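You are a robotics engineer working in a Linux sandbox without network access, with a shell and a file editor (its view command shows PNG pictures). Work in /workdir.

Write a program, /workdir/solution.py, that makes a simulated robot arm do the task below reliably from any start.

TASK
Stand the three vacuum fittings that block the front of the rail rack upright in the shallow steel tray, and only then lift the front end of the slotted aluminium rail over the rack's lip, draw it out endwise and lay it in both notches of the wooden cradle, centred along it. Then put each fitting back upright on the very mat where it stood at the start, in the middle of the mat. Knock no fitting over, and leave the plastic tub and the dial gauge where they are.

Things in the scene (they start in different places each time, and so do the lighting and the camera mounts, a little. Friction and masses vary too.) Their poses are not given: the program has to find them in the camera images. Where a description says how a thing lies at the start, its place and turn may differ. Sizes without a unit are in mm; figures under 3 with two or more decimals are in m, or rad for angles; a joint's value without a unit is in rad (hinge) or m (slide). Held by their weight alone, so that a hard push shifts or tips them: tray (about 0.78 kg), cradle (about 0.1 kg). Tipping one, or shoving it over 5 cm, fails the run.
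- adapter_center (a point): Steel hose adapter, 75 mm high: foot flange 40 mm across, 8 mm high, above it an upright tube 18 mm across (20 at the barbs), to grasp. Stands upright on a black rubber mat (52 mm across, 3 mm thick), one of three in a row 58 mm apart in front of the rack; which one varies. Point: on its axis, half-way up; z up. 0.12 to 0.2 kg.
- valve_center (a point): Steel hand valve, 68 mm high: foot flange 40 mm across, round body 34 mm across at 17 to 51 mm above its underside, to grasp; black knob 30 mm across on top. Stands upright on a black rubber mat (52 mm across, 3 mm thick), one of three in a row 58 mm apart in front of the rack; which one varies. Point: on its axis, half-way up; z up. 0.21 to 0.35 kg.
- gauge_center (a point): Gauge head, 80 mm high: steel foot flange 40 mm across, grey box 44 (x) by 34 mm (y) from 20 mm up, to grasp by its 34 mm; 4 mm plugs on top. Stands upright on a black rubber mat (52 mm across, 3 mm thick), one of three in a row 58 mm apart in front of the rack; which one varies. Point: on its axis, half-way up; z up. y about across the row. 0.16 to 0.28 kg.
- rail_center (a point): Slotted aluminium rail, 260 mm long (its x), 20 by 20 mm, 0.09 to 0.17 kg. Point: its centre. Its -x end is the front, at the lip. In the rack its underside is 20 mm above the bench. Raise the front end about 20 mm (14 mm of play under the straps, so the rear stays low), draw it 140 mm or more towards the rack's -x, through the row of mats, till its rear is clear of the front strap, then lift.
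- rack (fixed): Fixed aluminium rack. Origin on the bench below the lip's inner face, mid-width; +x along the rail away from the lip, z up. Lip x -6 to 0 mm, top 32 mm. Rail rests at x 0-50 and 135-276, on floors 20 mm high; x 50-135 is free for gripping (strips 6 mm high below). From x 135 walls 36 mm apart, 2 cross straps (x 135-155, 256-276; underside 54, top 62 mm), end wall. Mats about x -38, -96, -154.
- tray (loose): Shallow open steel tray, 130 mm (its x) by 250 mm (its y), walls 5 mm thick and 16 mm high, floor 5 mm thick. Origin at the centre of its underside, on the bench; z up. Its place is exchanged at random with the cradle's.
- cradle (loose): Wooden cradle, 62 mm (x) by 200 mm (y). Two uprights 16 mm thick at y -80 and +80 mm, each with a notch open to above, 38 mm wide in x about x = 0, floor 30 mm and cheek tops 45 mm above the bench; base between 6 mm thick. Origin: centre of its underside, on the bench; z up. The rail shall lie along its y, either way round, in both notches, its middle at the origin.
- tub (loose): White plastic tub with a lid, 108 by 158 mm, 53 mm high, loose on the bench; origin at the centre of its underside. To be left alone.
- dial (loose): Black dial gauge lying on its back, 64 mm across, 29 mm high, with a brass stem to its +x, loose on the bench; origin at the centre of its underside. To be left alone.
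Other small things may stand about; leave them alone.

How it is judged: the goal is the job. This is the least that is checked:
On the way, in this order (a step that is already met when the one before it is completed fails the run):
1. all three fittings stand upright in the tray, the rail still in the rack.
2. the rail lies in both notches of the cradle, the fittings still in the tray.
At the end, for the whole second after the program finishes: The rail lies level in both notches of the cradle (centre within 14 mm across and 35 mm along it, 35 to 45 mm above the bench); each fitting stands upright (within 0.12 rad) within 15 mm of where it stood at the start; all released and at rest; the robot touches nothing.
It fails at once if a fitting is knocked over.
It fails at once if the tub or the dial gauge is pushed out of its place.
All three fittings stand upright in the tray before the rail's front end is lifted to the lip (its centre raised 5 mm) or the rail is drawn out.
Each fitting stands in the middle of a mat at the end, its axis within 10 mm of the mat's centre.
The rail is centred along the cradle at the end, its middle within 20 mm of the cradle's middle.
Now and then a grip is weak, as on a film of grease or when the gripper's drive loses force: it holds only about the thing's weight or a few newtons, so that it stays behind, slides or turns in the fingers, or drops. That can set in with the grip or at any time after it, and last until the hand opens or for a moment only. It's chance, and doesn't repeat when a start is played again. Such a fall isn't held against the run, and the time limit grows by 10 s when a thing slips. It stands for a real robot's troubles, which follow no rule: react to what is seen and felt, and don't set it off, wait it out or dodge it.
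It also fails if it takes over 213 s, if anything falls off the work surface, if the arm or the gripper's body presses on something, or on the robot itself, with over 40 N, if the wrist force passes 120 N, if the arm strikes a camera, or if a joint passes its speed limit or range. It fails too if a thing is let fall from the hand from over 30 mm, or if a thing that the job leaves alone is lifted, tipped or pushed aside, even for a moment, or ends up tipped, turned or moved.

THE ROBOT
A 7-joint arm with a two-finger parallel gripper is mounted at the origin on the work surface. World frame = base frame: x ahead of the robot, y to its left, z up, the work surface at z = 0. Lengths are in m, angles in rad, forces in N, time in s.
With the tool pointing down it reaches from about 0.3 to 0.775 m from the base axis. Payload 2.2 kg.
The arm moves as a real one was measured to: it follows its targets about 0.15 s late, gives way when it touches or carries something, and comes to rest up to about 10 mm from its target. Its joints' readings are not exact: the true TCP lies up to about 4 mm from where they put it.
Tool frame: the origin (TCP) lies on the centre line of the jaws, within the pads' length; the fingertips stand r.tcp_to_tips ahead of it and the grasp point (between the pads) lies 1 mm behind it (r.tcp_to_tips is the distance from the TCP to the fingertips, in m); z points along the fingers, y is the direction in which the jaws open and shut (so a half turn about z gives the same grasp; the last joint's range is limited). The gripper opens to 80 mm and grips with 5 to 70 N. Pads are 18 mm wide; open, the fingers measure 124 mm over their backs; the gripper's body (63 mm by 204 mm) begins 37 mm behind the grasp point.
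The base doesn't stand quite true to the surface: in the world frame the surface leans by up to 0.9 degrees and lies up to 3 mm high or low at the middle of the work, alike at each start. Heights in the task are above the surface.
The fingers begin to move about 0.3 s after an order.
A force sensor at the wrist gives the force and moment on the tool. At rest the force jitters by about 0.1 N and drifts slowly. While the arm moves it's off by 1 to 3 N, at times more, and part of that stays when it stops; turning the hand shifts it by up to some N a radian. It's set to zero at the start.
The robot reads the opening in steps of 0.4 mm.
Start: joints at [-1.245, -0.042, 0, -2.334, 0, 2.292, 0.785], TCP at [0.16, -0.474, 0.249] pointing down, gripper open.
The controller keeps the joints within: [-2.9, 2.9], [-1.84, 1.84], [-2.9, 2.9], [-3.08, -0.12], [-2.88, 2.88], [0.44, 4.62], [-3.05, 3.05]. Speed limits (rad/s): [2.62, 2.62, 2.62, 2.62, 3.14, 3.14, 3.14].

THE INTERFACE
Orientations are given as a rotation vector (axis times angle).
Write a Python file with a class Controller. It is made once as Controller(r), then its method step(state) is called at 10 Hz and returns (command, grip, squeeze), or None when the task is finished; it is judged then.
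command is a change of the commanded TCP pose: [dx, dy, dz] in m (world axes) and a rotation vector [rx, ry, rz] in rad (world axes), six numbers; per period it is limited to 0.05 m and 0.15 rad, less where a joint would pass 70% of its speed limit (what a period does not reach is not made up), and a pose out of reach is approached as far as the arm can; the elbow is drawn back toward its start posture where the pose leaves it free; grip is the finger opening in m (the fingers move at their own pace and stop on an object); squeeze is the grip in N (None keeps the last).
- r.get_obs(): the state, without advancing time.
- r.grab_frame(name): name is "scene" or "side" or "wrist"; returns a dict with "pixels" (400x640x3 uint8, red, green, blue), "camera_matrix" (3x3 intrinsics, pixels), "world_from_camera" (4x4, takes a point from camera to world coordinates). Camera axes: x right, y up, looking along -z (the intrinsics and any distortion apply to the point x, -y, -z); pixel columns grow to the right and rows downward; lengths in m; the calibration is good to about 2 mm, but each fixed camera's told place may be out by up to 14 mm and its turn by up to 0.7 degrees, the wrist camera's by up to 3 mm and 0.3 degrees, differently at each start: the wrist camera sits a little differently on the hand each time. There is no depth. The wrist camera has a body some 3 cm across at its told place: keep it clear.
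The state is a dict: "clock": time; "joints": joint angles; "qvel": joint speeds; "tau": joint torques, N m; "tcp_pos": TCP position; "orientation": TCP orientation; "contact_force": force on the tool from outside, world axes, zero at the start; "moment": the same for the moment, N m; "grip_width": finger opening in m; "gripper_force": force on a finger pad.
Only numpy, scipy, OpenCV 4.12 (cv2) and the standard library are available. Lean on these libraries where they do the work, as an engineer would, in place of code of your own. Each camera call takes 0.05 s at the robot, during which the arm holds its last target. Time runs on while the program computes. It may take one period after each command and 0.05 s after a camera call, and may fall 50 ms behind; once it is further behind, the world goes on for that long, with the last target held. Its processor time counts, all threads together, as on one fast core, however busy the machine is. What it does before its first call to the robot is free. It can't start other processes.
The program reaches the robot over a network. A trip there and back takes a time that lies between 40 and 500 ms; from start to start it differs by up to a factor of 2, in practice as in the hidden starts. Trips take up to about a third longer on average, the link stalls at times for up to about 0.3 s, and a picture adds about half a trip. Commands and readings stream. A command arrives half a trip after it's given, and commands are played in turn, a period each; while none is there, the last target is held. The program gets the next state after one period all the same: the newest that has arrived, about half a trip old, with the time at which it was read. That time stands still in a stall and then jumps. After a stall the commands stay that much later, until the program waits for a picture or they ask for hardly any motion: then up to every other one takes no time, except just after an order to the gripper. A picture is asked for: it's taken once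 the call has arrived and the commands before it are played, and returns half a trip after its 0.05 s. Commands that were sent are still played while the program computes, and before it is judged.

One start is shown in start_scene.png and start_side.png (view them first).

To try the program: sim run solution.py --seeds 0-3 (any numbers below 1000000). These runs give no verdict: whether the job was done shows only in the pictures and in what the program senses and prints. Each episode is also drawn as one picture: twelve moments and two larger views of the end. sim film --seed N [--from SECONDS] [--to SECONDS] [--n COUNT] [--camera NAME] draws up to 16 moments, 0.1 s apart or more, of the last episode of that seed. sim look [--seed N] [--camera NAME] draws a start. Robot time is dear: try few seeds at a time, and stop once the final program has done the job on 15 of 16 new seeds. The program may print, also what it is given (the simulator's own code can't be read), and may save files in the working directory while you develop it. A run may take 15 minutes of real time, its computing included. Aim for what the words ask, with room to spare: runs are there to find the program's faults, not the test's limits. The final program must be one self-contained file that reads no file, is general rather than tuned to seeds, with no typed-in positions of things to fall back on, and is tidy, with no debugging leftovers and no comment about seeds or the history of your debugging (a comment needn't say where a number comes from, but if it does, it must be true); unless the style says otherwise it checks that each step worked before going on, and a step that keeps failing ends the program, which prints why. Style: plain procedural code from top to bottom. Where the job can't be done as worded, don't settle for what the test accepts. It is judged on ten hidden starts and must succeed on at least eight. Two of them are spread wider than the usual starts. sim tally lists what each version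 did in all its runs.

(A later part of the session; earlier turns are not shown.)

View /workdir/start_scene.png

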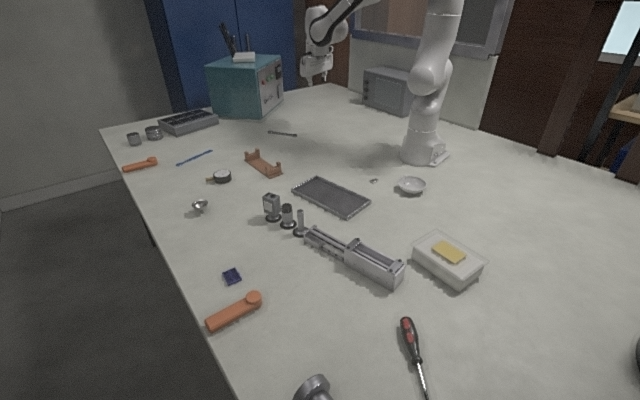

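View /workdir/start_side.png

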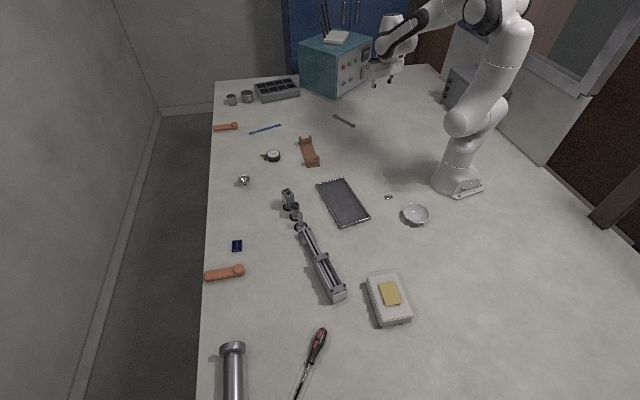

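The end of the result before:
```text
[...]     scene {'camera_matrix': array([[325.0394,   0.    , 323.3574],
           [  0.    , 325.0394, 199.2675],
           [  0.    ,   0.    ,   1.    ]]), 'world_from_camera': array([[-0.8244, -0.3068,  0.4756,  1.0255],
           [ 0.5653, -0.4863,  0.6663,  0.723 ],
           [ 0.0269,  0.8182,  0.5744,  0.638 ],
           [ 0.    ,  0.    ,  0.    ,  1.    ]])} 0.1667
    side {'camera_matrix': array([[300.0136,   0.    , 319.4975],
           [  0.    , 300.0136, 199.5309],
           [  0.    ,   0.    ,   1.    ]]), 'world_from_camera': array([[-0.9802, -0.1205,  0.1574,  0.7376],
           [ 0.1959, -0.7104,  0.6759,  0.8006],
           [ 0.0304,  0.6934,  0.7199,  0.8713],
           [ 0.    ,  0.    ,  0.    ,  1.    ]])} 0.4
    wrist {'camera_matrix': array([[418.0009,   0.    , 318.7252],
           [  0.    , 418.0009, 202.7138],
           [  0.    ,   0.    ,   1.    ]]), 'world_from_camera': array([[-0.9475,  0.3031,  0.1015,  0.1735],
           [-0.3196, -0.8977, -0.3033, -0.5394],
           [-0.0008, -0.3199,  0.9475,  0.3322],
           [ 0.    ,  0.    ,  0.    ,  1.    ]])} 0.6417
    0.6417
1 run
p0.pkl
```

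```bash
cd /workdir; cat > t.py <<'E'
import numpy as np,pickle,cv2
from scipy.spatial.transform import Rotation as R
np.set_printoptions(precision=4,suppress=True)
o,F=pickle.load(open('d/p0.pkl','rb'))
T=np.eye(4);T[:3,:3]=R.from_rotvec(o['orientation']).as_matrix();T[:3,3]=o['tcp_pos']
print(T);print(np.linalg.inv(T)@F['wrist']['world_from_camera'])
def ortho(f,z=0.01,x0=0.0,x1=0.9,y0=-0.7,y1=0.7,s=0.0015):
    X,Y=np.meshgrid(np.arange(x0,x1,s),np.arange(y1,y0,-s))
    P=np.stack([X,Y,X*0+z],-1);W=f['world_from_camera']
    c=(P-W[:3,3])@W[:3,:3]*[1,-1,-1];u=c@f['camera_matrix'].T;u=(u[...,:2]/u[...,2:]).astype('f4')
    im=cv2.remap(f['pixels'][...,::-1],u[...,0],u[...,1],cv2.INTER_CUBIC)
    for x in np.arange(0,.9,.1):
        for y in np.arange(-.7,.7,.1): cv2.circle(im,(int((x-x0)/s),int((y1-y)/s)),1,(0,0,255),-1)
    return im
cv2.imwrite('m.png',np.hstack([ortho(F['scene']),ortho(F['side'])]))
E
python3 t.py
```

View /workdir/m.png

```text
[[ 0.3201 -0.9474 -0.0008  0.1596]
 [-0.9474 -0.3201  0.0023 -0.4725]
 [-0.0025  0.     -1.      0.2483]
 [ 0.      0.      0.      1.    ]]
[[-0.0004  0.9482  0.3175  0.0675]
 [ 1.      0.0002  0.0009  0.0082]
 [ 0.0008  0.3175 -0.9482 -0.0841]
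 [ 0.      0.      0.      1.    ]]
```

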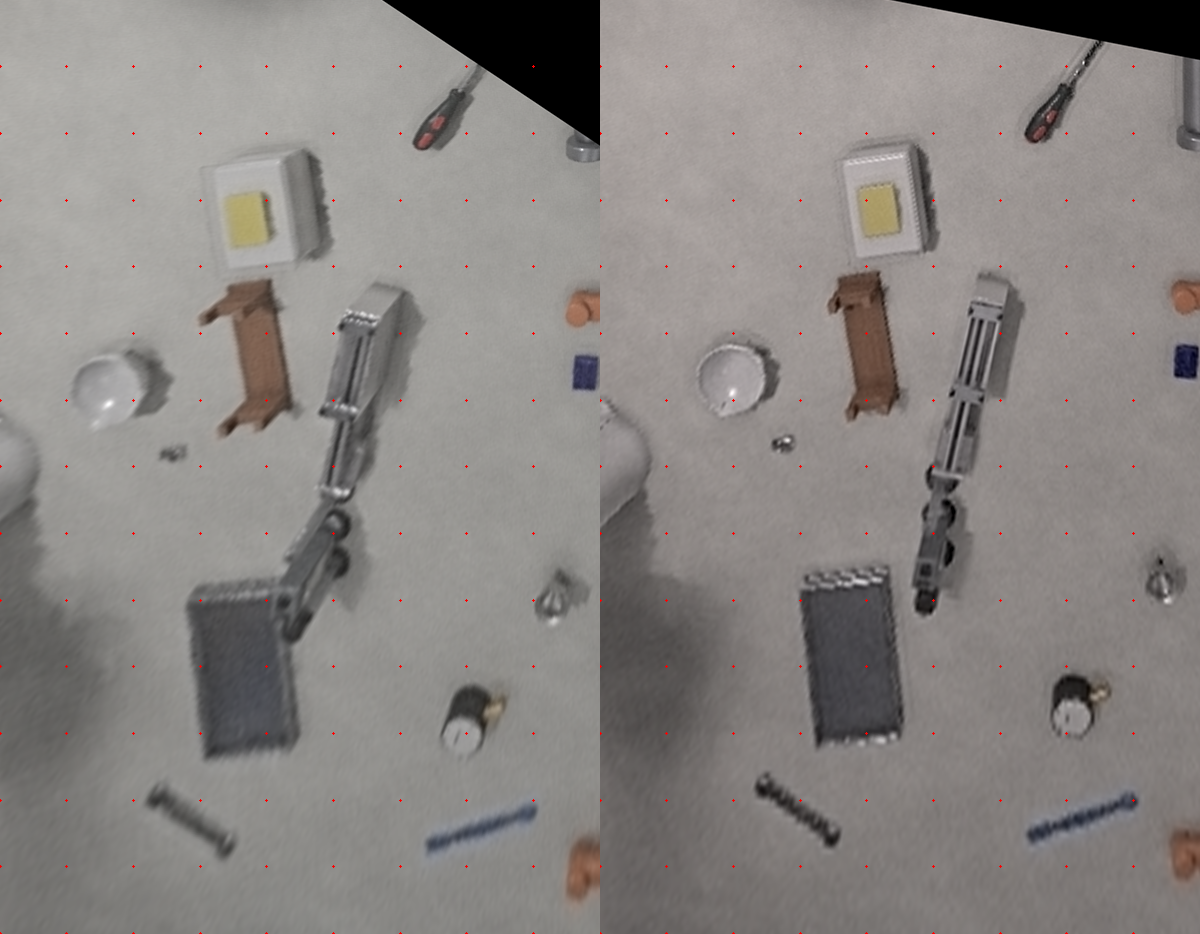

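```bash
cd /workdir; cat > probe1.py <<'E'
import numpy as np, pickle, time
from scipy.spatial.transform import Rotation as R
np.set_printoptions(precision=4,suppress=True)
def ori(yaw,p=0): return R.from_euler('ZYX',[yaw,p,np.pi])
class Controller:
    def __init__(s,r):
        s.r=r; s.st=r.get_obs(); s.p=s.st['tcp_pos'].copy(); s.R=R.from_rotvec(s.st['orientation']); s.log=[]; s.F=[]; s.g=s.job(); s.w=0.08
    def move(s,p,Rt):
        p0=s.p.copy();R0=s.R;rv=(Rt*R0.inv()).as_rotvec();p=np.array(p)
        n=int(10*max(0.6,np.linalg.norm(p-p0)/0.2,np.linalg.norm(rv)/0.7))
        a0=0
        for i in range(1,n+1):
            t=i/n;a=t*t*(3-2*t);d=a-a0;a0=a
            s.p=p0+a*(p-p0);s.R=R.from_rotvec(a*rv)*R0
            yield np.r_[d*(p-p0),d*rv]
        for i in range(8): yield np.zeros(6)
        print('err',s.st['clock'],s.st['tcp_pos']-p,(R.from_rotvec(s.st['orientation'])*Rt.inv()).as_rotvec(),s.st['contact_force'])
    def snap(s):
        f=s.r.grab_frame('wrist'); s.F.append((s.r.get_obs(),f))
    def job(s):
        for p,o in [((.45,-.22,.45),ori(0,-.32)),((.45,.15,.45),ori(0,-.32)),((.39,.19,.2),ori(1.7)),((.54,.1,.2),ori(1.38)),((.505,-.07,.2),ori(1.38)),((.505,-.07,.12),ori(1.38)),((.37,-.29,.22),ori(1.65))]:
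            yield from s.move(p,o); s.snap()
        for d in ([.002,0,0],[0,.002,0],[0,0,.002]):
          for sg in (1,1,1,-1,-1,-1):
            s.p=s.p+sg*np.array(d); yield np.r_[sg*np.array(d),0,0,0]
            for i in range(3): yield np.zeros(6)
        pickle.dump((s.log,s.F),open('d/p1.pkl','wb'))
    def step(s,st):
        s.st=st
        c=next(s.g,None)
        s.log.append((st,s.p.copy(),s.R.as_rotvec()))
        return None if c is None else (c,s.w,None)
E
time sim run probe1.py --seeds 0
python3 -c "
import pickle,cv2,numpy as np
np.set_printoptions(precision=1,suppress=True,linewidth=200)
L,F=pickle.load(open('d/p1.pkl','rb'))
im=[f['pixels'][...,::-1] for o,f in F];im.append(im[0]*0)
cv2.imwrite('m.png',np.vstack([np.hstack(im[i:i+2]) for i in (0,2,4,6)]))
for st,p,r in L[-100:]: print(round(st['clock'],2),p*1e3,st['tcp_pos']*1e3,st['contact_force'])
"
```

View /workdir/m.png

```text
seed 0: ran (25.87 s)
  peaks (forces smoothed over 0.04 s; joint_speed as a share of its limit): {'wrist_N': 2.1, 'joint_speed': 0.31}
  printed:
    err 2.8417 [-0.0018 -0.0012 -0.0018] [-0.0152 -0.0101 -0.0173] [-2.1628 -1.1024 -0.7498]
    err 5.6917 [-0.0049 -0.0035 -0.002 ] [-0.0013  0.0088  0.0068] [-2.3801 -1.0843 -0.4786]
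    err 9.1583 [-0.0036 -0.0023  0.0014] [ 0.0025  0.0201 -0.022 ] [-1.2923 -4.2734  0.0605]
    err 11.0083 [-0.     -0.0029 -0.0014] [-0.0054 -0.0194  0.0164] [-1.9191 -3.9925  0.0063]
    err 12.8917 [ 0.0023 -0.0014 -0.003 ] [-0.0032  0.0122 -0.0118] [-2.0826 -4.0884  0.0384]
    err 14.5583 [-0.0029 -0.0013 -0.0012] [-0.0088  0.0159 -0.0087] [-1.9639 -4.1823  0.2999]
    err 16.9083 [ 0.0033  0.0001 -0.0034] [ 0.0032 -0.0171 -0.0198] [-1.1824 -4.35    0.0367]
seed 0 drawn, picture: /workdir/pics/film_2_0.png
1 run
13.85 [505. -70. 120.] [497.  -70.4 143.5] [-3.1 -3.9  0. ]
13.95 [505. -70. 120.] [497.4 -70.6 126.1] [-3.4 -4.2 -0.6]
14.06 [505. -70. 120.] [498.1 -71.  117.1] [-2.1 -3.2 -0.9]
14.13 [505. -70. 120.] [499.2 -71.2 117. ] [-2.4 -3.7  0.2]
14.25 [505. -70. 120.] [501.7 -71.6 118.7] [-1.8 -4.1  0.3]
14.36 [505. -70. 120.] [502.1 -71.6 118.9] [-2.2 -4.  -0.2]
14.45 [505. -70. 120.] [502.1 -71.4 118.9] [-2.2 -4.   0. ]
14.56 [502.7 -73.7 121.7] [502.1 -71.3 118.8] [-2.  -4.2  0.3]
14.9 [496.4 -84.  126.4] [502.1 -71.1 118.7] [-2.2 -4.1  0.1]
15.0 [486.8 -99.7 133.5] [502.1 -71.2 118.7] [-2.1 -4.1 -0.1]
15.11 [ 474.5 -119.7  142.6] [501.9 -72.1 118.7] [-2.  -3.1  0.1]
15.2 [ 460.5 -142.6  153. ] [501.4 -76.4 119.1] [-1.7 -3.3 -0.4]
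15.3 [ 445.3 -167.3  164.2] [499.2 -87.8 121.6] [-2.  -2.8 -1. ]
15.41 [ 429.7 -192.7  175.8] [ 491.8 -108.4  127.9] [-0.9 -4.5  1.5]
15.5 [ 414.5 -217.4  187. ] [ 481.5 -130.3  136.3] [-0.9 -4.5  1. ]
15.6 [ 400.5 -240.3  197.4] [ 467.5 -154.5  147.5] [-0.2 -5.3  0.3]
15.7 [ 388.2 -260.3  206.5] [ 452.2 -178.4  159.8] [-1.4 -4.1  0.1]
15.79 [ 378.6 -276.   213.6] [ 437.4 -201.1  171.4] [ 0.4 -3.7 -0.2]
15.9 [ 372.3 -286.3  218.3] [ 419.8 -227.8  184.5] [-0.8 -4.3 -0.4]
16.0 [ 370. -290.  220.] [ 404.6 -250.1  195.4] [-2.  -4.7  1.6]
16.11 [ 370. -290.  220.] [ 390.2 -269.3  204.8] [-1.6 -4.9  1.2]
16.19 [ 370. -290.  220.] [ 381.4 -280.2  210.1] [-1.3 -5.2 -0.3]
16.31 [ 370. -290.  220.] [ 374.3 -289.2  215.2] [-2.  -5.8  0.5]
16.4 [ 370. -290.  220.] [ 372.6 -291.4  216.6] [-2.4 -5.1  0.4]
16.49 [ 370. -290.  220.] [ 372.7 -290.9  216.5] [-1.4 -4.4 -0. ]
16.59 [ 370. -290.  220.] [ 373.5 -289.7  216.5] [-1.6 -4.3 -0.3]
16.71 [ 370. -290.  220.] [ 373.8 -289.3  216.6] [-1.3 -3.9  0.1]
16.8 [ 370. -290.  220.] [ 373.5 -289.6  216.6] [-1.3 -4.2  0.2]
16.91 [ 372. -290.  220.] [ 373.3 -289.9  216.6] [-1.2 -4.3  0. ]
17.27 [ 372. -290.  220.] [ 373.2 -290.   216.8] [-1.4 -4.1 -0.1]
17.38 [ 372. -290.  220.] [ 373.2 -290.1  216.8] [-1.3 -4.4 -0. ]
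17.46 [ 372. -290.  220.] [ 373.3 -289.9  216.8] [-1.6 -4.2 -0.3]
17.57 [ 374. -290.  220.] [ 374.  -289.3  217. ] [-1.8 -4.1 -0.4]
17.68 [ 374. -290.  220.] [ 374.2 -289.1  217.1] [-1.6 -4.3 -0.3]
17.77 [ 374. -290.  220.] [ 374.1 -289.3  217.1] [-1.8 -4.4 -0.3]
17.88 [ 374. -290.  220.] [ 374.2 -289.4  217.3] [-1.6 -4.2 -0.5]
17.97 [ 376. -290.  220.] [ 375.  -289.2  217.8] [-1.5 -4.   0.3]
18.07 [ 376. -290.  220.] [ 375.5 -289.   218.1] [-1.4 -3.9  0.4]
18.17 [ 376. -290.  220.] [ 375.5 -289.1  218.1] [-1.3 -4.1 -0. ]
18.27 [ 376. -290.  220.] [ 375.6 -289.2  218.2] [-1.7 -4.4 -0.2]
18.38 [ 374. -290.  220.] [ 376.3 -289.   218.7] [-1.3 -4.1  0.5]
18.38 [ 374. -290.  220.] [ 376.3 -289.   218.7] [-1.3 -4.1  0.5]
18.57 [ 374. -290.  220.] [ 376.7 -288.8  219. ] [-1.6 -4.2  0.3]
18.67 [ 374. -290.  220.] [ 376.5 -289.   219. ] [-1.6 -4.4 -0.1]
18.77 [ 372. -290.  220.] [ 375.8 -289.4  218.9] [-1.6 -4.4  0.3]
18.88 [ 372. -290.  220.] [ 375.4 -289.8  218.8] [-1.6 -4.2 -0.1]
18.96 [ 372. -290.  220.] [ 375.4 -289.8  218.8] [-1.5 -4.4  0.1]
19.07 [ 372. -290.  220.] [ 375.4 -289.7  218.8] [-1.5 -4.3 -0.1]
19.18 [ 370. -290.  220.] [ 374.8 -290.1  218.7] [-1.6 -4.   0.2]
19.25 [ 370. -290.  220.] [ 374.4 -290.4  218.7] [-1.8 -4.2  0.1]
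19.37 [ 370. -290.  220.] [ 374.2 -290.6  218.7] [-1.7 -4.3 -0.1]
19.47 [ 370. -290.  220.] [ 374.3 -290.5  218.7] [-1.7 -4.2  0.1]
19.57 [ 370. -288.  220.] [ 373.7 -290.8  218.6] [-1.2 -4.2 -0. ]
19.66 [ 370. -288.  220.] [ 373.2 -291.3  218.6] [-1.6 -3.8  0.1]
19.77 [ 370. -288.  220.] [ 373.1 -291.4  218.6] [-1.6 -4.2  0.1]
19.88 [ 370. -288.  220.] [ 373.2 -291.1  218.6] [-1.9 -4.6  0. ]
19.98 [ 370. -286.  220.] [ 373.6 -290.2  218.3] [-1.4 -4.6 -0. ]
20.07 [ 370. -286.  220.] [ 373.8 -289.6  218.1] [-1.1 -4.2 -0.3]
20.18 [ 370. -286.  220.] [ 373.8 -289.6  218.1] [-1.1 -4.2  0.5]
20.27 [ 370. -286.  220.] [ 373.7 -289.6  218.1] [-1.5 -4.6  0.1]
20.36 [ 370. -284.  220.] [ 373.8 -289.   217.8] [-1.8 -4.2 -0. ]
20.48 [ 370. -284.  220.] [ 374.1 -288.   217.4] [-1.4 -4.2  0.1]
20.57 [ 370. -284.  220.] [ 374.1 -288.   217.4] [-1.3 -4.3 -0.1]
20.68 [ 370. -284.  220.] [ 374.  -288.1  217.4] [-1.2 -4.5 -0.1]
20.77 [ 370. -286.  220.] [ 374.1 -287.3  217. ] [-1.8 -4.6  0. ]
20.86 [ 370. -286.  220.] [ 374.3 -286.6  216.8] [-1.3 -4.4  0.2]
20.98 [ 370. -286.  220.] [ 374.4 -286.4  216.8] [-1.3 -4.4 -0.2]
21.06 [ 370. -286.  220.] [ 374.2 -286.6  216.8] [-1.4 -4.5  0.1]
21.15 [ 370. -288.  220.] [ 373.7 -287.3  216.8] [-1.1 -4.   0.1]
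21.27 [ 370. -288.  220.] [ 373.1 -288.1  216.8] [-1.4 -4.1  0.3]
21.38 [ 370. -288.  220.] [ 373.1 -288.1  216.8] [-1.6 -4.3  0.5]
21.48 [ 370. -288.  220.] [ 373.2 -287.9  216.8] [-1.4 -4.   0.2]
21.57 [ 370. -290.  220.] [ 372.7 -288.6  216.8] [-1.5 -3.8 -0. ]
21.67 [ 370. -290.  220.] [ 372.2 -289.2  216.8] [-1.4 -4.  -0.2]
21.77 [ 370. -290.  220.] [ 372.2 -289.2  216.8] [-1.4 -4.2 -0.1]
21.88 [ 370. -290.  220.] [ 372.3 -289.2  216.8] [-1.4 -4.3 -0.3]
21.96 [ 370. -290.  222.] [ 371.9 -289.6  216.8] [-1.  -3.6  0.1]
22.07 [ 370. -290.  222.] [ 371.3 -290.4  216.8] [-1.6 -4.4  0.1]
22.15 [ 370. -290.  222.] [ 371.2 -290.5  216.8] [-1.7 -4.  -0.1]
22.15 [ 370. -290.  222.] [ 371.2 -290.5  216.8] [-1.7 -4.  -0.1]
22.37 [ 370. -290.  224.] [ 371.8 -290.5  217.3] [-1.4 -3.4  0.2]
22.47 [ 370. -290.  224.] [ 372.2 -290.8  217.7] [-1.6 -4.1 -0.1]
22.57 [ 370. -290.  224.] [ 372.2 -290.9  217.8] [-1.3 -4.3  0.2]
22.68 [ 370. -290.  224.] [ 372.2 -290.9  217.8] [-1.4 -4.5 -0. ]
22.76 [ 370. -290.  226.] [ 372.3 -291.   217.8] [-1.9 -3.9  0.2]
22.88 [ 370. -290.  226.] [ 372.8 -291.4  218.6] [-1.3 -3.7  0.1]
22.96 [ 370. -290.  226.] [ 373.  -291.6  218.9] [-1.9 -3.8  0. ]
23.07 [ 370. -290.  226.] [ 373.  -291.6  218.9] [-1.3 -4.3  0.2]
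23.17 [ 370. -290.  224.] [ 373.  -291.6  219.1] [-1.6 -4.  -0.2]
23.27 [ 370. -290.  224.] [ 373.2 -291.7  220.2] [-1.6 -4.  -0. ]
23.38 [ 370. -290.  224.] [ 373.1 -291.7  221. ] [-1.5 -3.9 -0. ]
23.45 [ 370. -290.  224.] [ 373.1 -291.7  221.2] [-1.6 -4.2  0.1]
23.57 [ 370. -290.  222.] [ 373.  -291.6  221.2] [-1.2 -4.2 -0. ]
23.68 [ 370. -290.  222.] [ 373.  -291.6  221.2] [-1.6 -4.4  0.2]
23.77 [ 370. -290.  222.] [ 373.  -291.7  221.2] [-1.4 -4.1  0.2]
23.88 [ 370. -290.  222.] [ 373.  -291.7  221.2] [-1.4 -4.1  0.8]
23.98 [ 370. -290.  220.] [ 373.  -291.7  221.2] [-1.5 -4.3 -0. ]
24.06 [ 370. -290.  220.] [ 372.9 -291.6  221.1] [-1.5 -4.2 -0.2]
24.06 [ 370. -290.  220.] [ 372.9 -291.6  221.1] [-1.5 -4.2 -0.2]
24.06 [ 370. -290.  220.] [ 372.9 -291.6  221.1] [-1.5 -4.2 -0.2]

real	0m19.959s
user	0m0.029s
sys	0m0.004s
```

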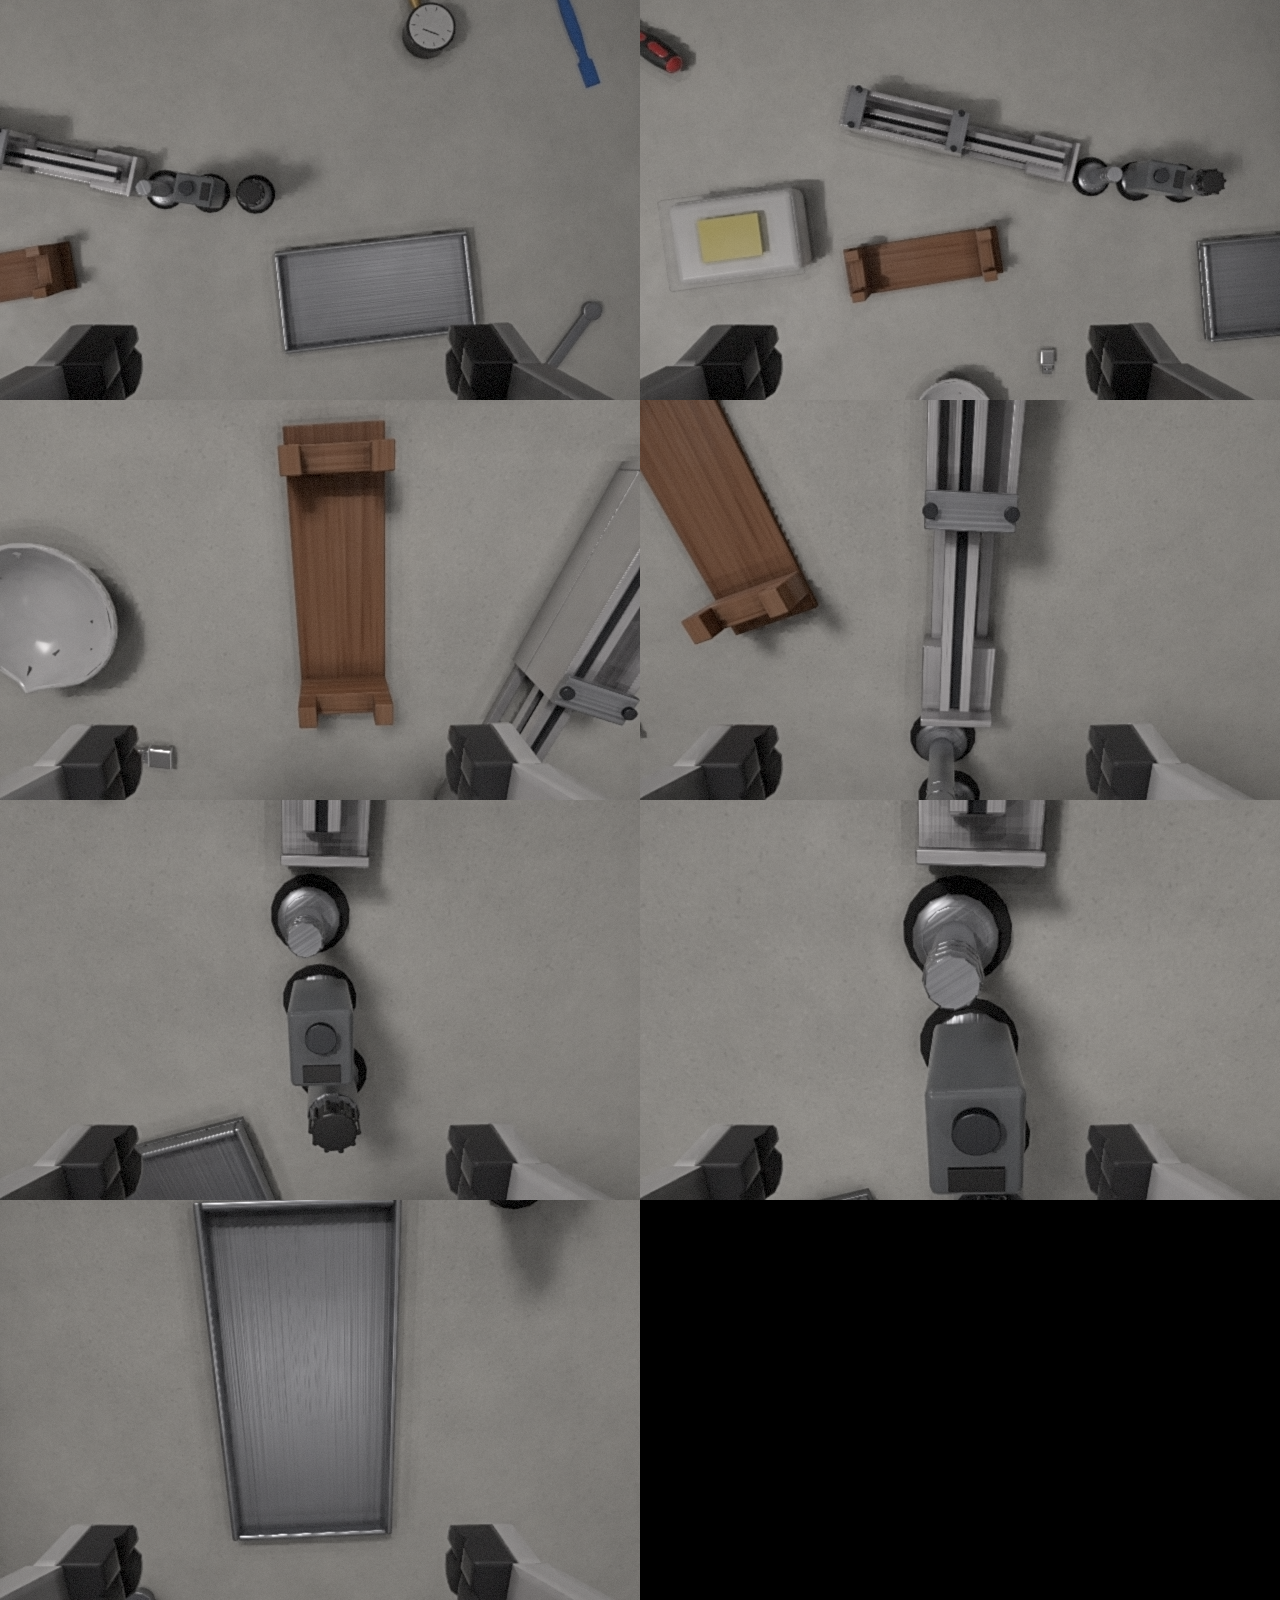

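```bash
cd /workdir; python3 - <<'E'
s=open('probe1.py').read()
a=s.index("        for p,o in [");b=s.index("    def step")
s=s[:a]+'''        s.snap()
        for p,o in [((.45,-.3,.45),ori(0,-.3)),((.45,-.06,.45),ori(0,-.3)),((.45,.18,.45),ori(0,-.3))]:
            yield from s.move(p,o); s.snap()
        pickle.dump(s.F,open('d/sv_%d.pkl'%(s.F[0][1]['pixels'].astype(int).sum()%100000),'wb'))
'''+s[b:]
s=s.replace("range(8)","range(4)").replace("/0.2,","/0.3,").replace("        print('err'","        #print('err'")
open('probe2.py','w').write(s)
E
sim run probe2.py --seeds 1-8 | grep ran
python3 -c "
import pickle,cv2,numpy as np,glob
rows=[np.hstack([f['pixels'][...,::-1] for o,f in pickle.load(open(p,'rb'))[1:]]) for p in sorted(glob.glob('d/sv_*'))]
cv2.imwrite('m.png',cv2.resize(np.vstack(rows),None,fx=.65,fy=.65,interpolation=cv2.INTER_AREA))
L,F=pickle.load(open('d/p1.pkl','rb'))
a=np.hstack([F[i][1]['pixels'][:,240:420,::-1] for i in (3,4,5)])
b=F[0][1]['pixels'][300:,50:590,::-1]
cv2.imwrite('m2.png',cv2.resize(cv2.convertScaleAbs(np.vstack([a,b]),alpha=1.5),None,fx=3,fy=3,interpolation=cv2.INTER_CUBIC))
"
```

View /workdir/m.png

View /workdir/m2.png

```text
seed 1: ran (6.75 s)
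seed 2: ran (6.9 s)
seed 3: ran (6.97 s)
seed 4: ran (7.07 s)
seed 5: ran (6.98 s)
seed 6: ran (6.82 s)
seed 7: ran (6.82 s)
seed 8: ran (6.77 s)
```

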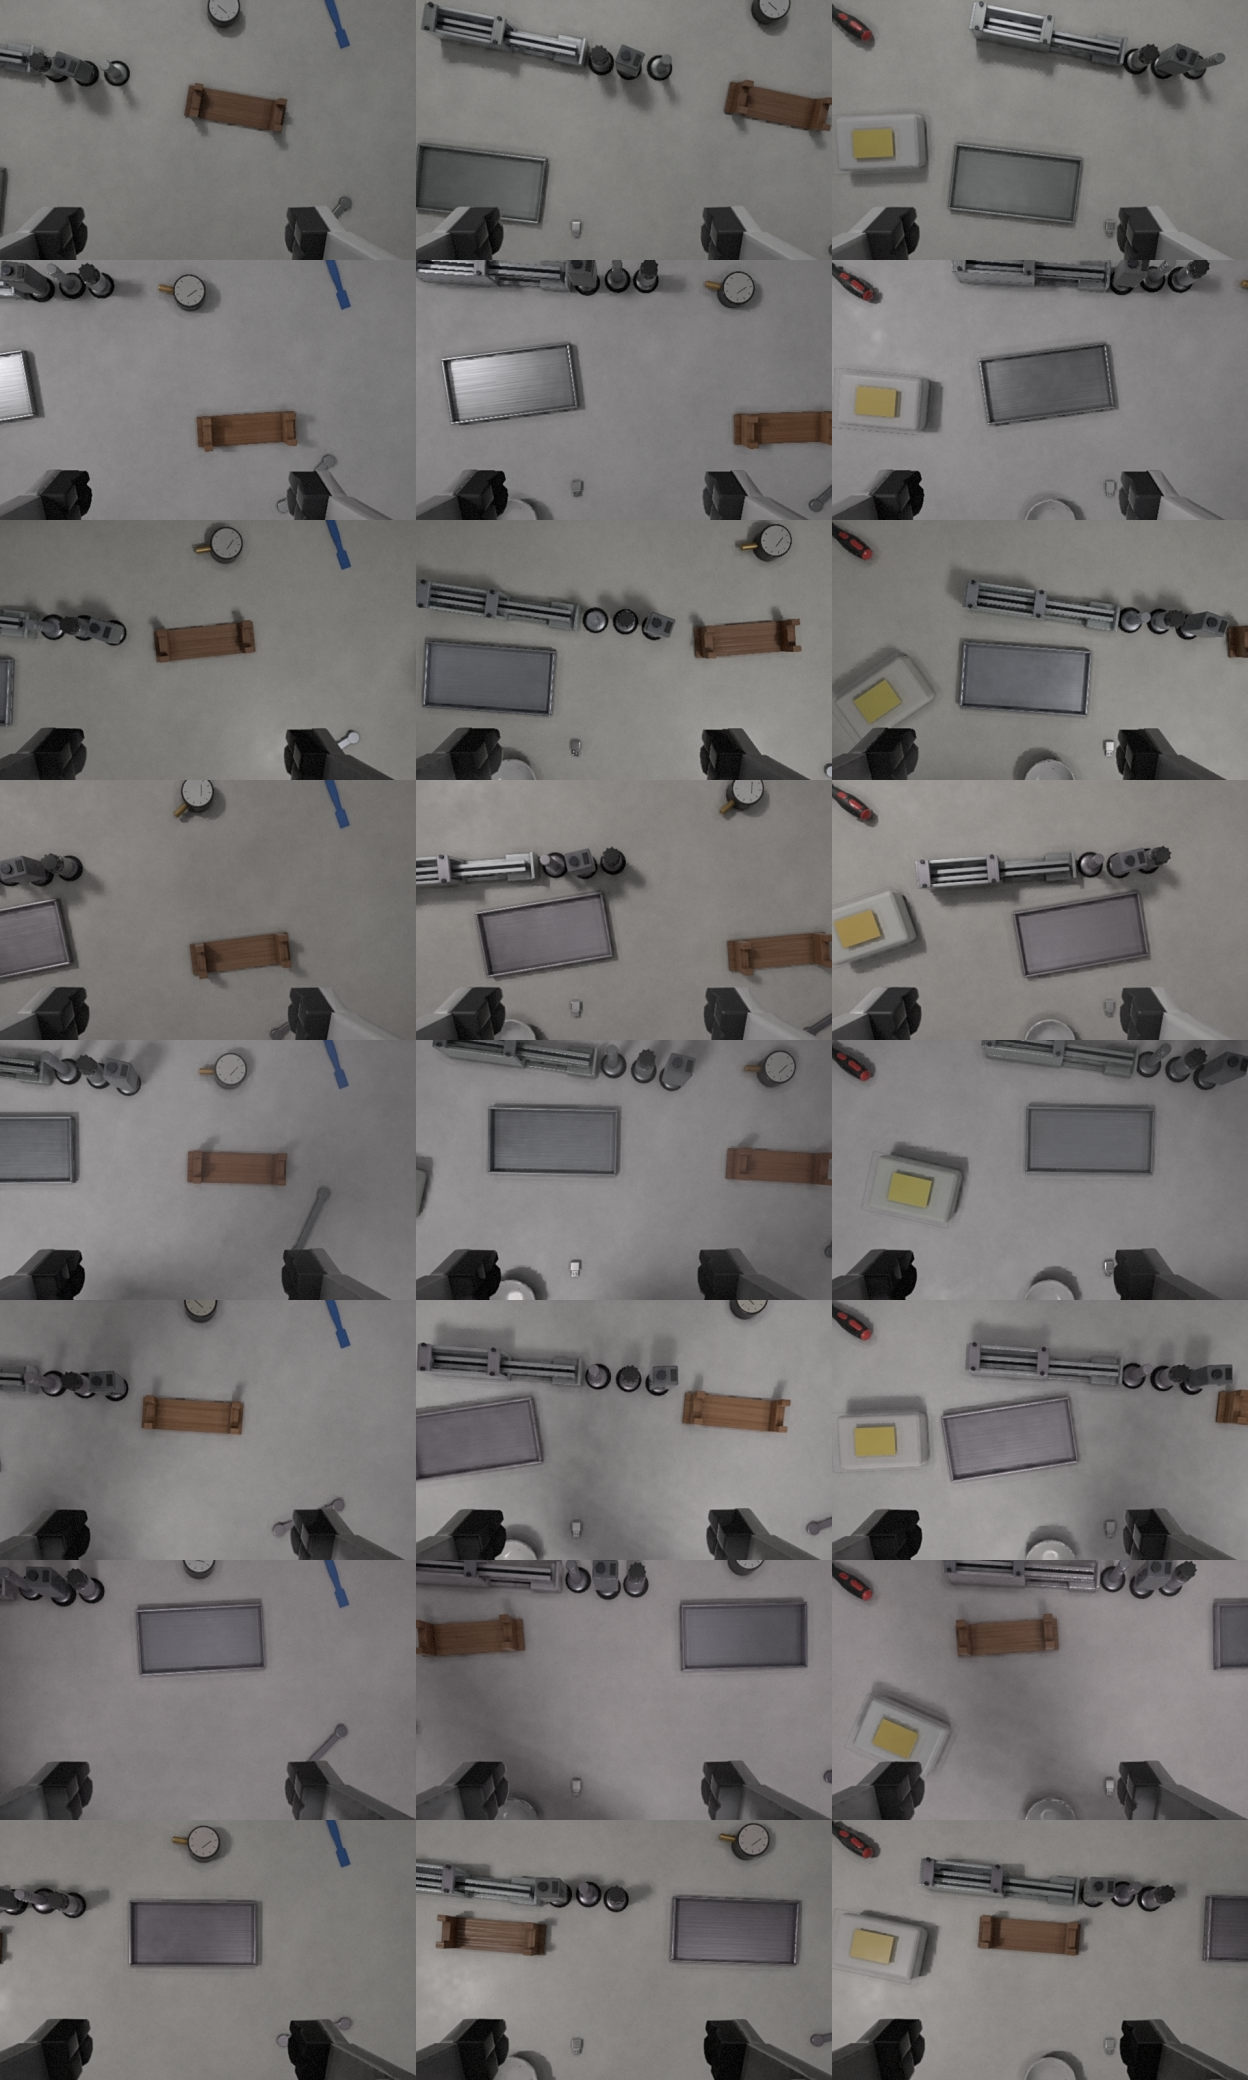

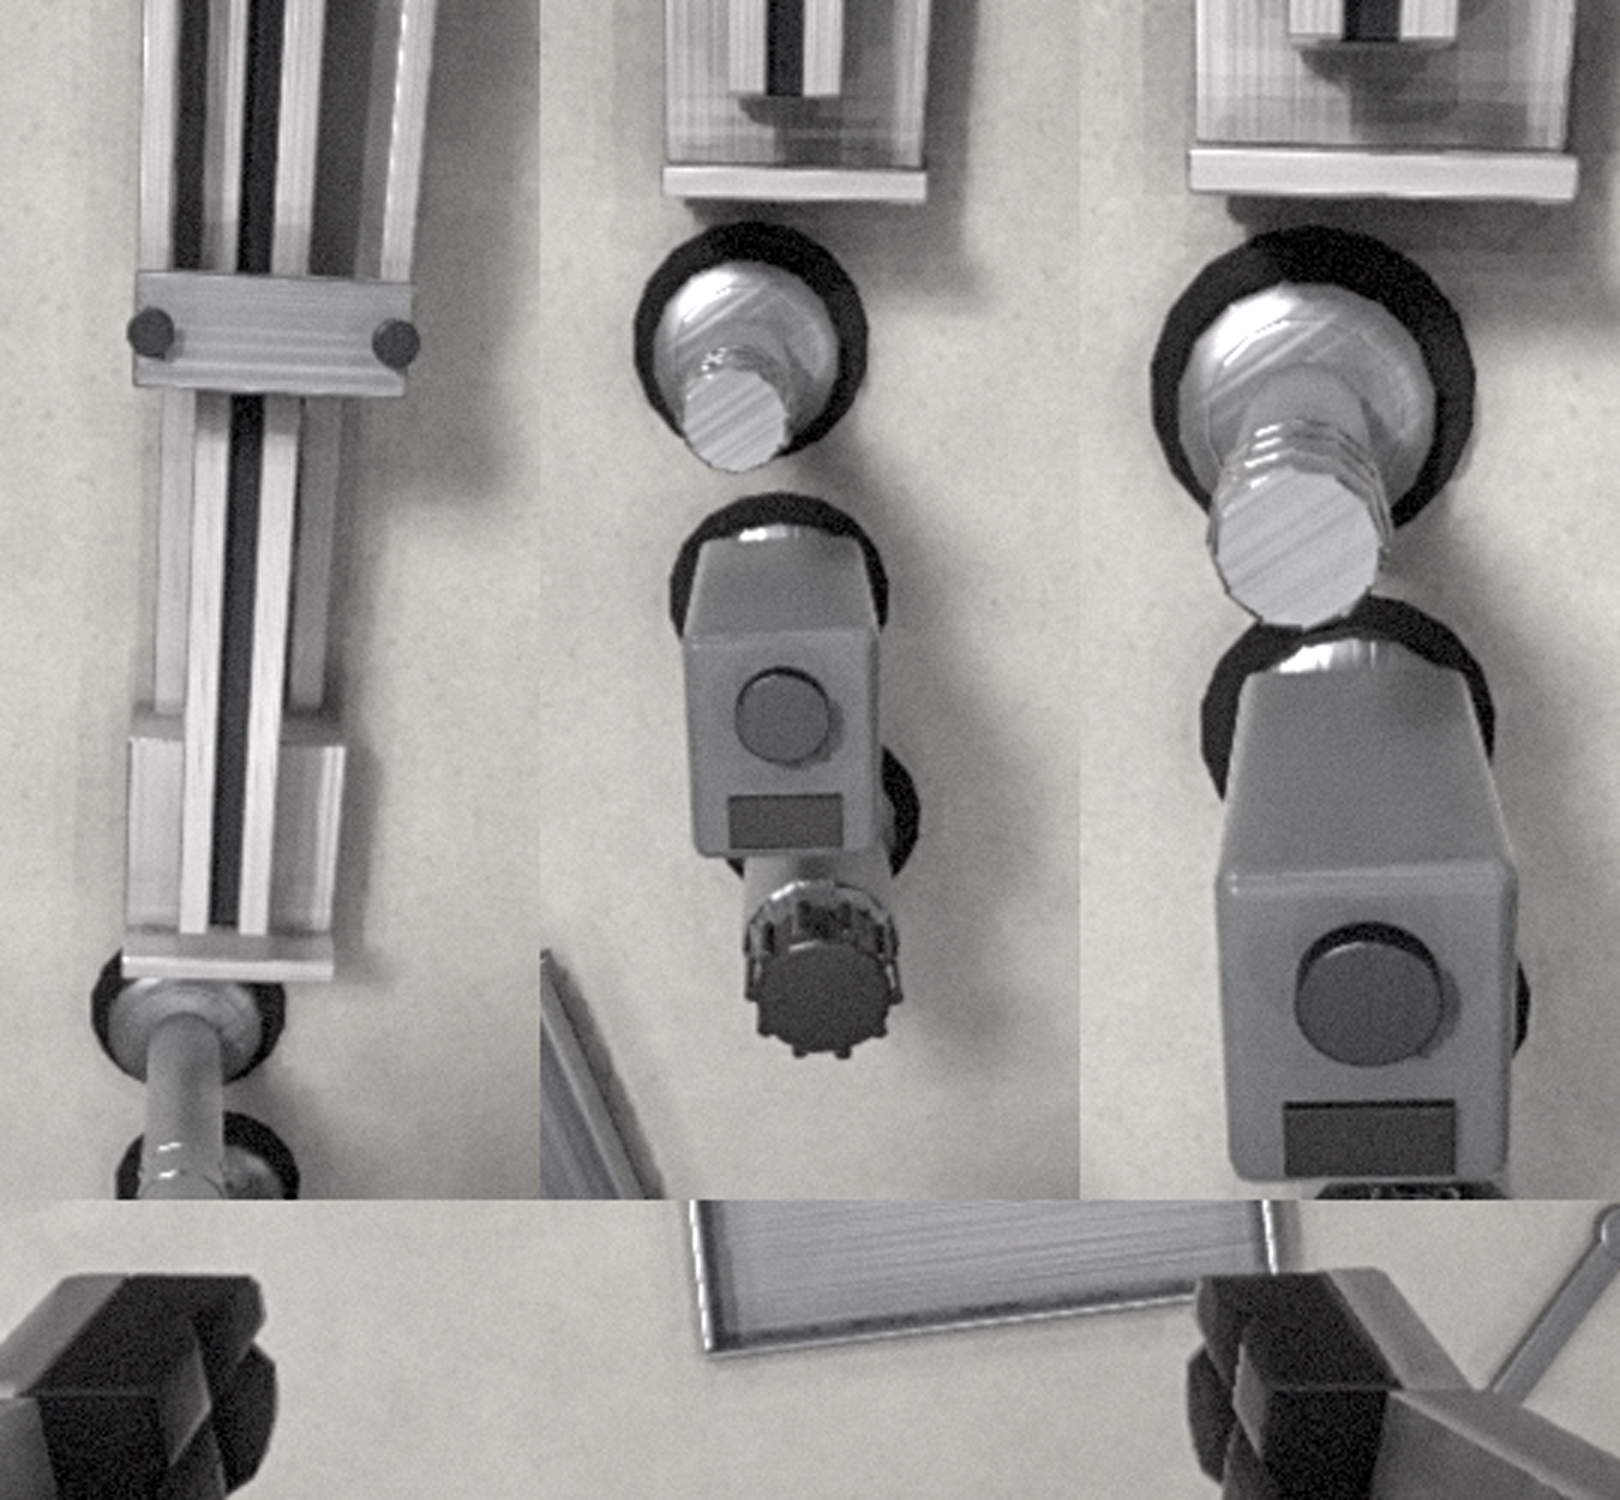

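```bash
cd /workdir; cat > t.py <<'E'
import numpy as np,pickle,cv2,glob
from scipy.spatial.transform import Rotation as R
np.set_printoptions(precision=2,suppress=True,linewidth=200)
def TT(o):
    T=np.eye(4);T[:3,:3]=R.from_rotvec(o['orientation']).as_matrix();T[:3,3]=o['tcp_pos'];return T
rows=[];A=[]
for p in sorted(glob.glob('d/sv_*')):
    F=pickle.load(open(p,'rb'));o,f=F[0]
    C=np.linalg.inv(TT(o))@f['world_from_camera'];K=f['camera_matrix']
    g=np.max([cv2.GaussianBlur(x['pixels'].mean(2),(0,0),.8)/np.median(x['pixels']) for _,x in F],0)
    Y,X=np.meshgrid(np.arange(-.06,.06,.0001),np.arange(.018,-.012,-.0001))
    P=np.stack([X,Y,X*0+.008],-1);c=(P-C[:3,3])@C[:3,:3]*[1,-1,-1];u=c@K.T;u=(u[...,:2]/u[...,2:]).astype('f4')
    im=cv2.remap(g,u[...,0],u[...,1],cv2.INTER_LINEAR,borderValue=1);rows.append(im*200)
    m=im<.55;out=[]
    for s in(-1,1):
        k=m&(Y*s>0.03); inner=np.percentile(Y[k]*s,.5); kk=k&(Y*s>inner+.004)&(Y*s<inner+.010); out+=[inner*s,np.percentile(X[kk],99.5)]
    out=np.array(out)*1e3;A.append([(out[0]+out[2])/2,out[2]-out[0],(out[1]+out[3])/2,out[3]-out[1]])
    print(C[:3,3]*1e3,K[0,0].round(1),K[:2,2],round(o['grip_width'],4),np.array(A[-1]), (np.linalg.inv(TT(F[3][0]))@F[3][1]['world_from_camera'])[:3,3]*1e3)
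print(np.mean(A,0),np.std(A,0))
cv2.imwrite('m.png',np.vstack(rows)[::2,::2])
L,F=pickle.load(open('d/p1.pkl','rb'))
def ortho(f,c,yaw,z,hx,hy,s=.0002):
    X,Y=np.meshgrid(np.arange(-hx,hx,s),np.arange(hy,-hy,-s))
    P=np.stack([X,Y,X*0+z],-1)@R.from_euler('z',yaw).as_matrix().T+[*c,0];W=f['world_from_camera']
    c=(P-W[:3,3])@W[:3,:3]*[1,-1,-1];u=c@f['camera_matrix'].T;u=(u[...,:2]/u[...,2:]).astype('f4')
    return cv2.remap(f['pixels'][...,::-1],u[...,0],u[...,1],cv2.INTER_CUBIC)
cv2.imwrite('m2.png',cv2.convertScaleAbs(np.vstack([ortho(F[4][1],(.51,-.06),1.4,.081,.15,.04),ortho(F[4][1],(.51,-.06),1.4,.003,.15,.04),ortho(F[3][1],(.54,.1),1.4,.04,.15,.04),ortho(F[3][1],(.54,.1),1.4,.062,.15,.04)]),alpha=1.5))
E
python3 t.py
```

View /workdir/m2.png

```text
[ 67.53   8.22 -84.06] 418.0 [318.73 202.71] 0.0805 [-0.6 81.6  5.3  0. ] [ 67.33   8.54 -84.11]
[ 67.53   8.23 -84.08] 418.0 [318.73 202.71] 0.0805 [ 0.85 80.9   3.6  -0.4 ] [ 67.34   8.57 -84.12]
[ 67.53   8.23 -84.06] 418.0 [318.73 202.71] 0.0805 [-0.8 81.6  4.5 -0.6] [ 67.33   8.54 -84.11]
[ 67.53   8.24 -84.07] 418.0 [318.73 202.71] 0.0805 [ 0.35 82.1   5.1  -0.2 ] [ 67.51   9.08 -84.01]
[ 67.53   8.24 -84.07] 418.0 [318.73 202.71] 0.0805 [-1.7 81.2  4.   0.2] [ 67.4    8.78 -84.07]
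[ 67.53   8.24 -84.07] 418.0 [318.73 202.71] 0.0805 [ 1.15 83.1   4.15  0.1 ] [ 67.31   8.45 -84.14]
[ 67.52   8.22 -84.07] 418.0 [318.73 202.71] 0.0805 [ 0.6 79.2  7.8  0. ] [ 67.44   8.87 -84.03]
[ 67.53   8.23 -84.07] 418.0 [318.73 202.71] 0.0805 [ 1.1  79.6   8.75 -0.5 ] [ 67.4    8.81 -84.06]
[ 0.12 81.16  5.4  -0.17] [0.97 1.19 1.76 0.28]
[ WARN:0@0.628] global loadsave.cpp:1063 imwrite_ Unsupported depth image for selected encoder is fallbacked to CV_8U.
```

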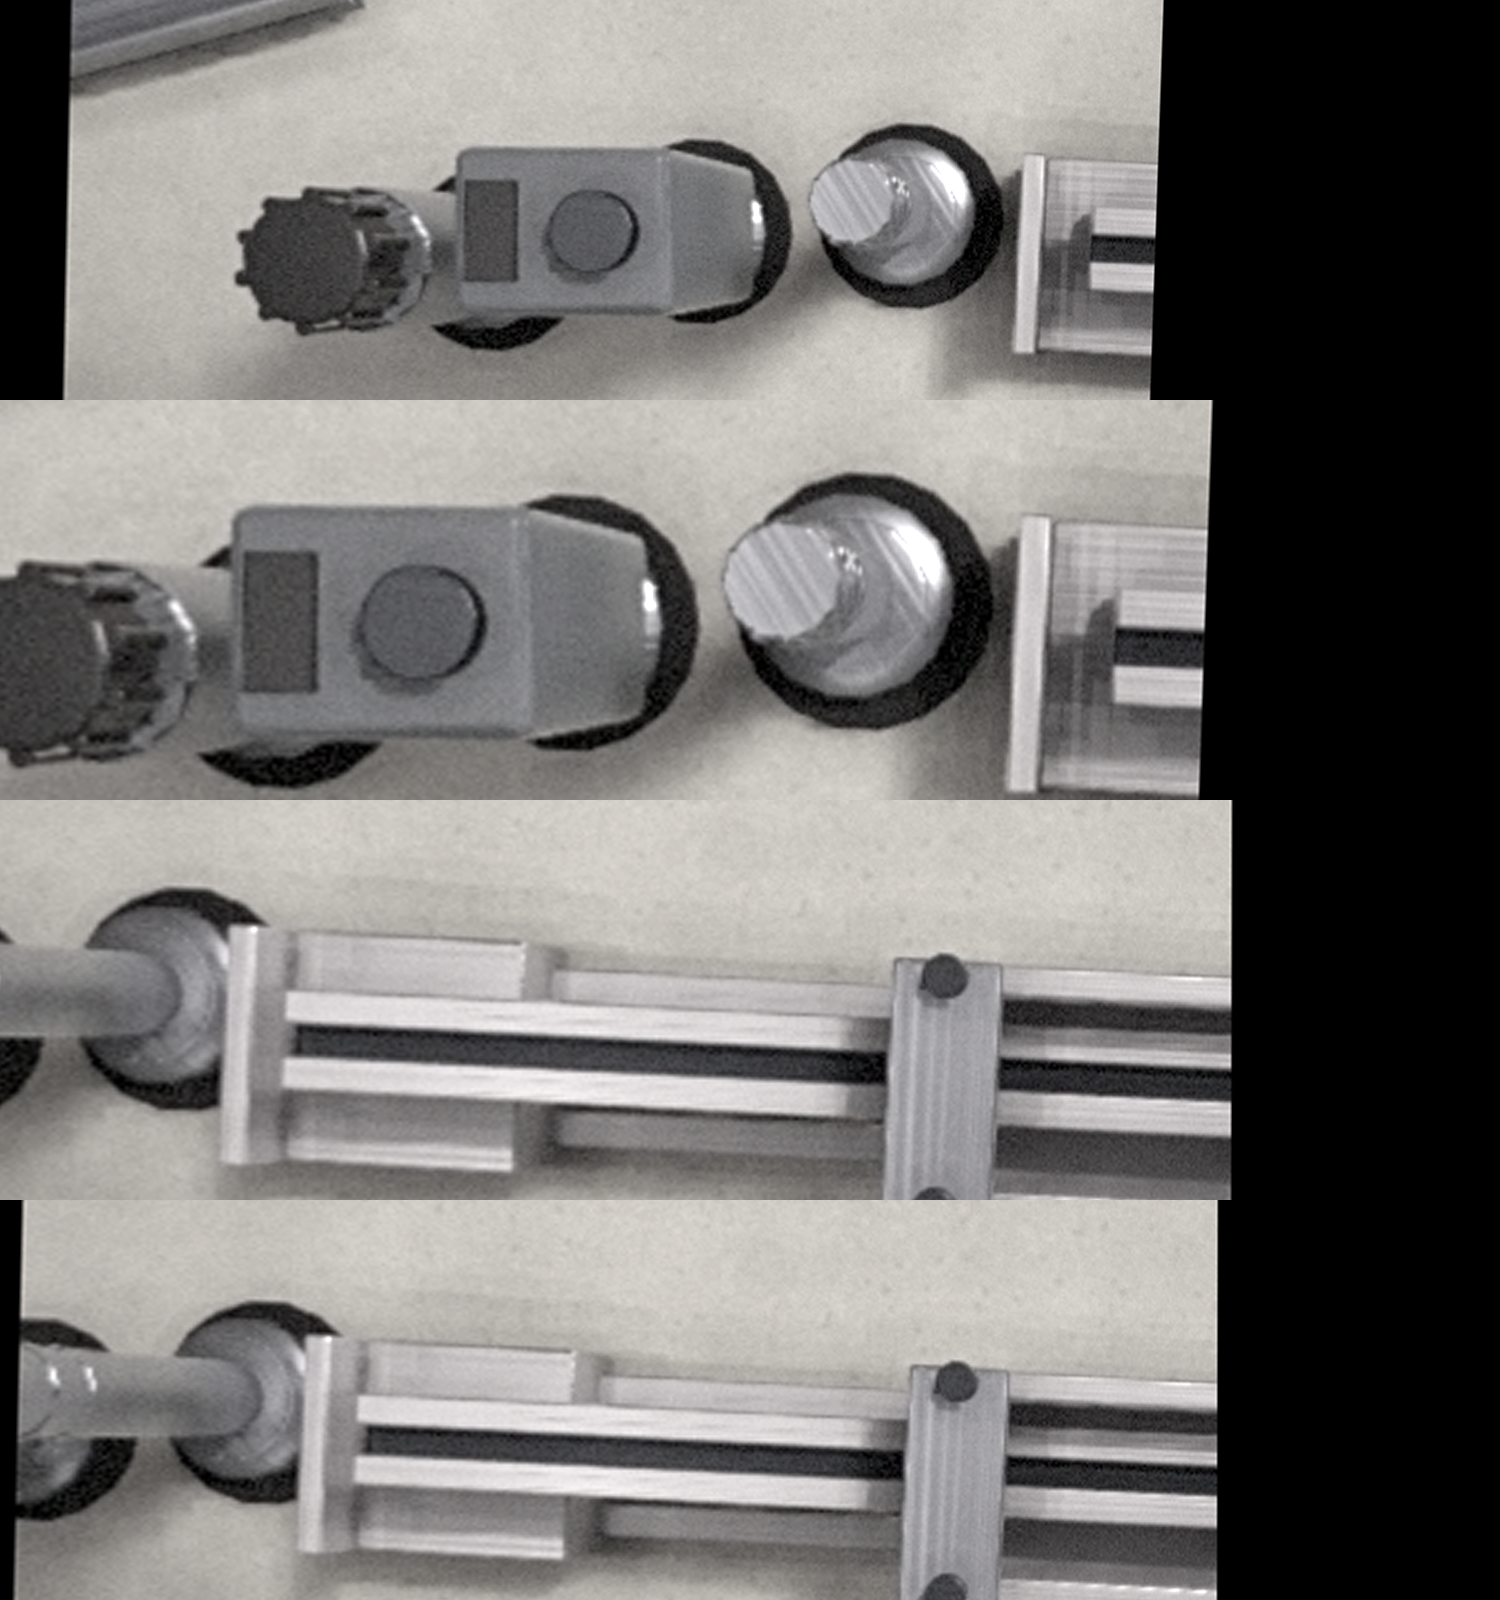

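```bash
cd /workdir; cat > t2.py <<'E'
import numpy as np,pickle
from scipy.spatial.transform import Rotation as R
from scipy.optimize import least_squares
np.set_printoptions(precision=4,suppress=True,linewidth=200)
DH=[(0,.333,0),(0,0,-1),(0,.316,1),(.0825,0,1),(-.0825,.384,-1),(0,0,1),(.088,0,1)]
def jac(q,tcp):
    M=np.eye(3);p=np.zeros(3);J=[]
    for (a,d,al),t in zip(DH,q):
        p=p+M[:,0]*a;M=M@R.from_euler('XZ',[al*np.pi/2,t]).as_matrix();p=p+M[:,2]*d
        J.append(np.r_[np.cross(M[:,2],tcp-p),M[:,2]])
    return np.array(J).T,M.T@(tcp-p)
L,F=pickle.load(open('d/p1.pkl','rb'))
print(jac(L[0][0]['joints'],L[0][0]['tcp_pos'])[1],jac(L[100][0]['joints'],L[100][0]['tcp_pos'])[1])
Q=np.array([l[0]['joints'] for l in L]);Js=[jac(l[0]['joints'],l[0]['tcp_pos'])[0] for l in L]
idx=[i for i in range(8,len(L)) if np.abs(L[i-3][1]-L[i-7][1]).max()<.0021 and np.abs(L[i-3][2]-L[i-7][2]).max()<1e-3]
E=np.array([np.r_[L[i][0]['tcp_pos']-L[i-4][1],(R.from_rotvec(L[i][0]['orientation'])*R.from_rotvec(L[i-4][2]).inv()).as_rotvec()] for i in idx])
w=np.array([1,1,1,.2,.2,.2])
for h in(.0005,.001,.002,.004,.008,.016,.03):
    S=np.zeros_like(Q)
    for i in range(1,len(Q)): S[i]=np.clip(S[i-1]+(Q[i]-Q[i-1])/h,-1,1)
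    A=np.vstack([-Js[i]*S[i]*w[:,None] for i in idx]);b=(E*w).ravel()
    c=np.linalg.lstsq(A,b,rcond=None)[0];print(h,c,(b.reshape(-1,6)**2).mean(0)**.5,((A@c-b).reshape(-1,6)**2).mean(0)**.5)
E
python3 t2.py
```

```text
[-0.     -0.      0.2112] [ 0.     -0.      0.2112]
0.0005 [0.023  0.0045 0.0222 0.0018 0.0057 0.0116 0.0117] [0.0029 0.0017 0.0028 0.001  0.0026 0.0028] [0.002  0.0016 0.0024 0.0008 0.0018 0.0007]
0.001 [0.0234 0.0044 0.0227 0.0017 0.0057 0.0116 0.0115] [0.0029 0.0017 0.0028 0.001  0.0026 0.0028] [0.002  0.0016 0.0024 0.0008 0.0018 0.0007]
0.002 [0.0156 0.0043 0.0149 0.0016 0.0056 0.0113 0.0114] [0.0029 0.0017 0.0028 0.001  0.0026 0.0028] [0.002  0.0018 0.0025 0.0007 0.0019 0.0007]
0.004 [-0.0007  0.004  -0.0017  0.0028  0.0055  0.0122  0.0117] [0.0029 0.0017 0.0028 0.001  0.0026 0.0028] [0.002  0.0018 0.0024 0.0009 0.0019 0.0007]
0.008 [-0.0011  0.005  -0.0022  0.004   0.0051  0.0113  0.0119] [0.0029 0.0017 0.0028 0.001  0.0026 0.0028] [0.0019 0.0017 0.0025 0.0009 0.0019 0.0007]
0.016 [-0.0003  0.0056 -0.0016  0.0028  0.0044  0.0101  0.012 ] [0.0029 0.0017 0.0028 0.001  0.0026 0.0028] [0.0019 0.0017 0.0026 0.0009 0.002  0.001 ]
0.03 [ 0.0004  0.0056 -0.0009  0.0008  0.0041  0.0119  0.0114] [0.0029 0.0017 0.0028 0.001  0.0026 0.0028] [0.002  0.0017 0.0025 0.0009 0.0018 0.0012]
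```

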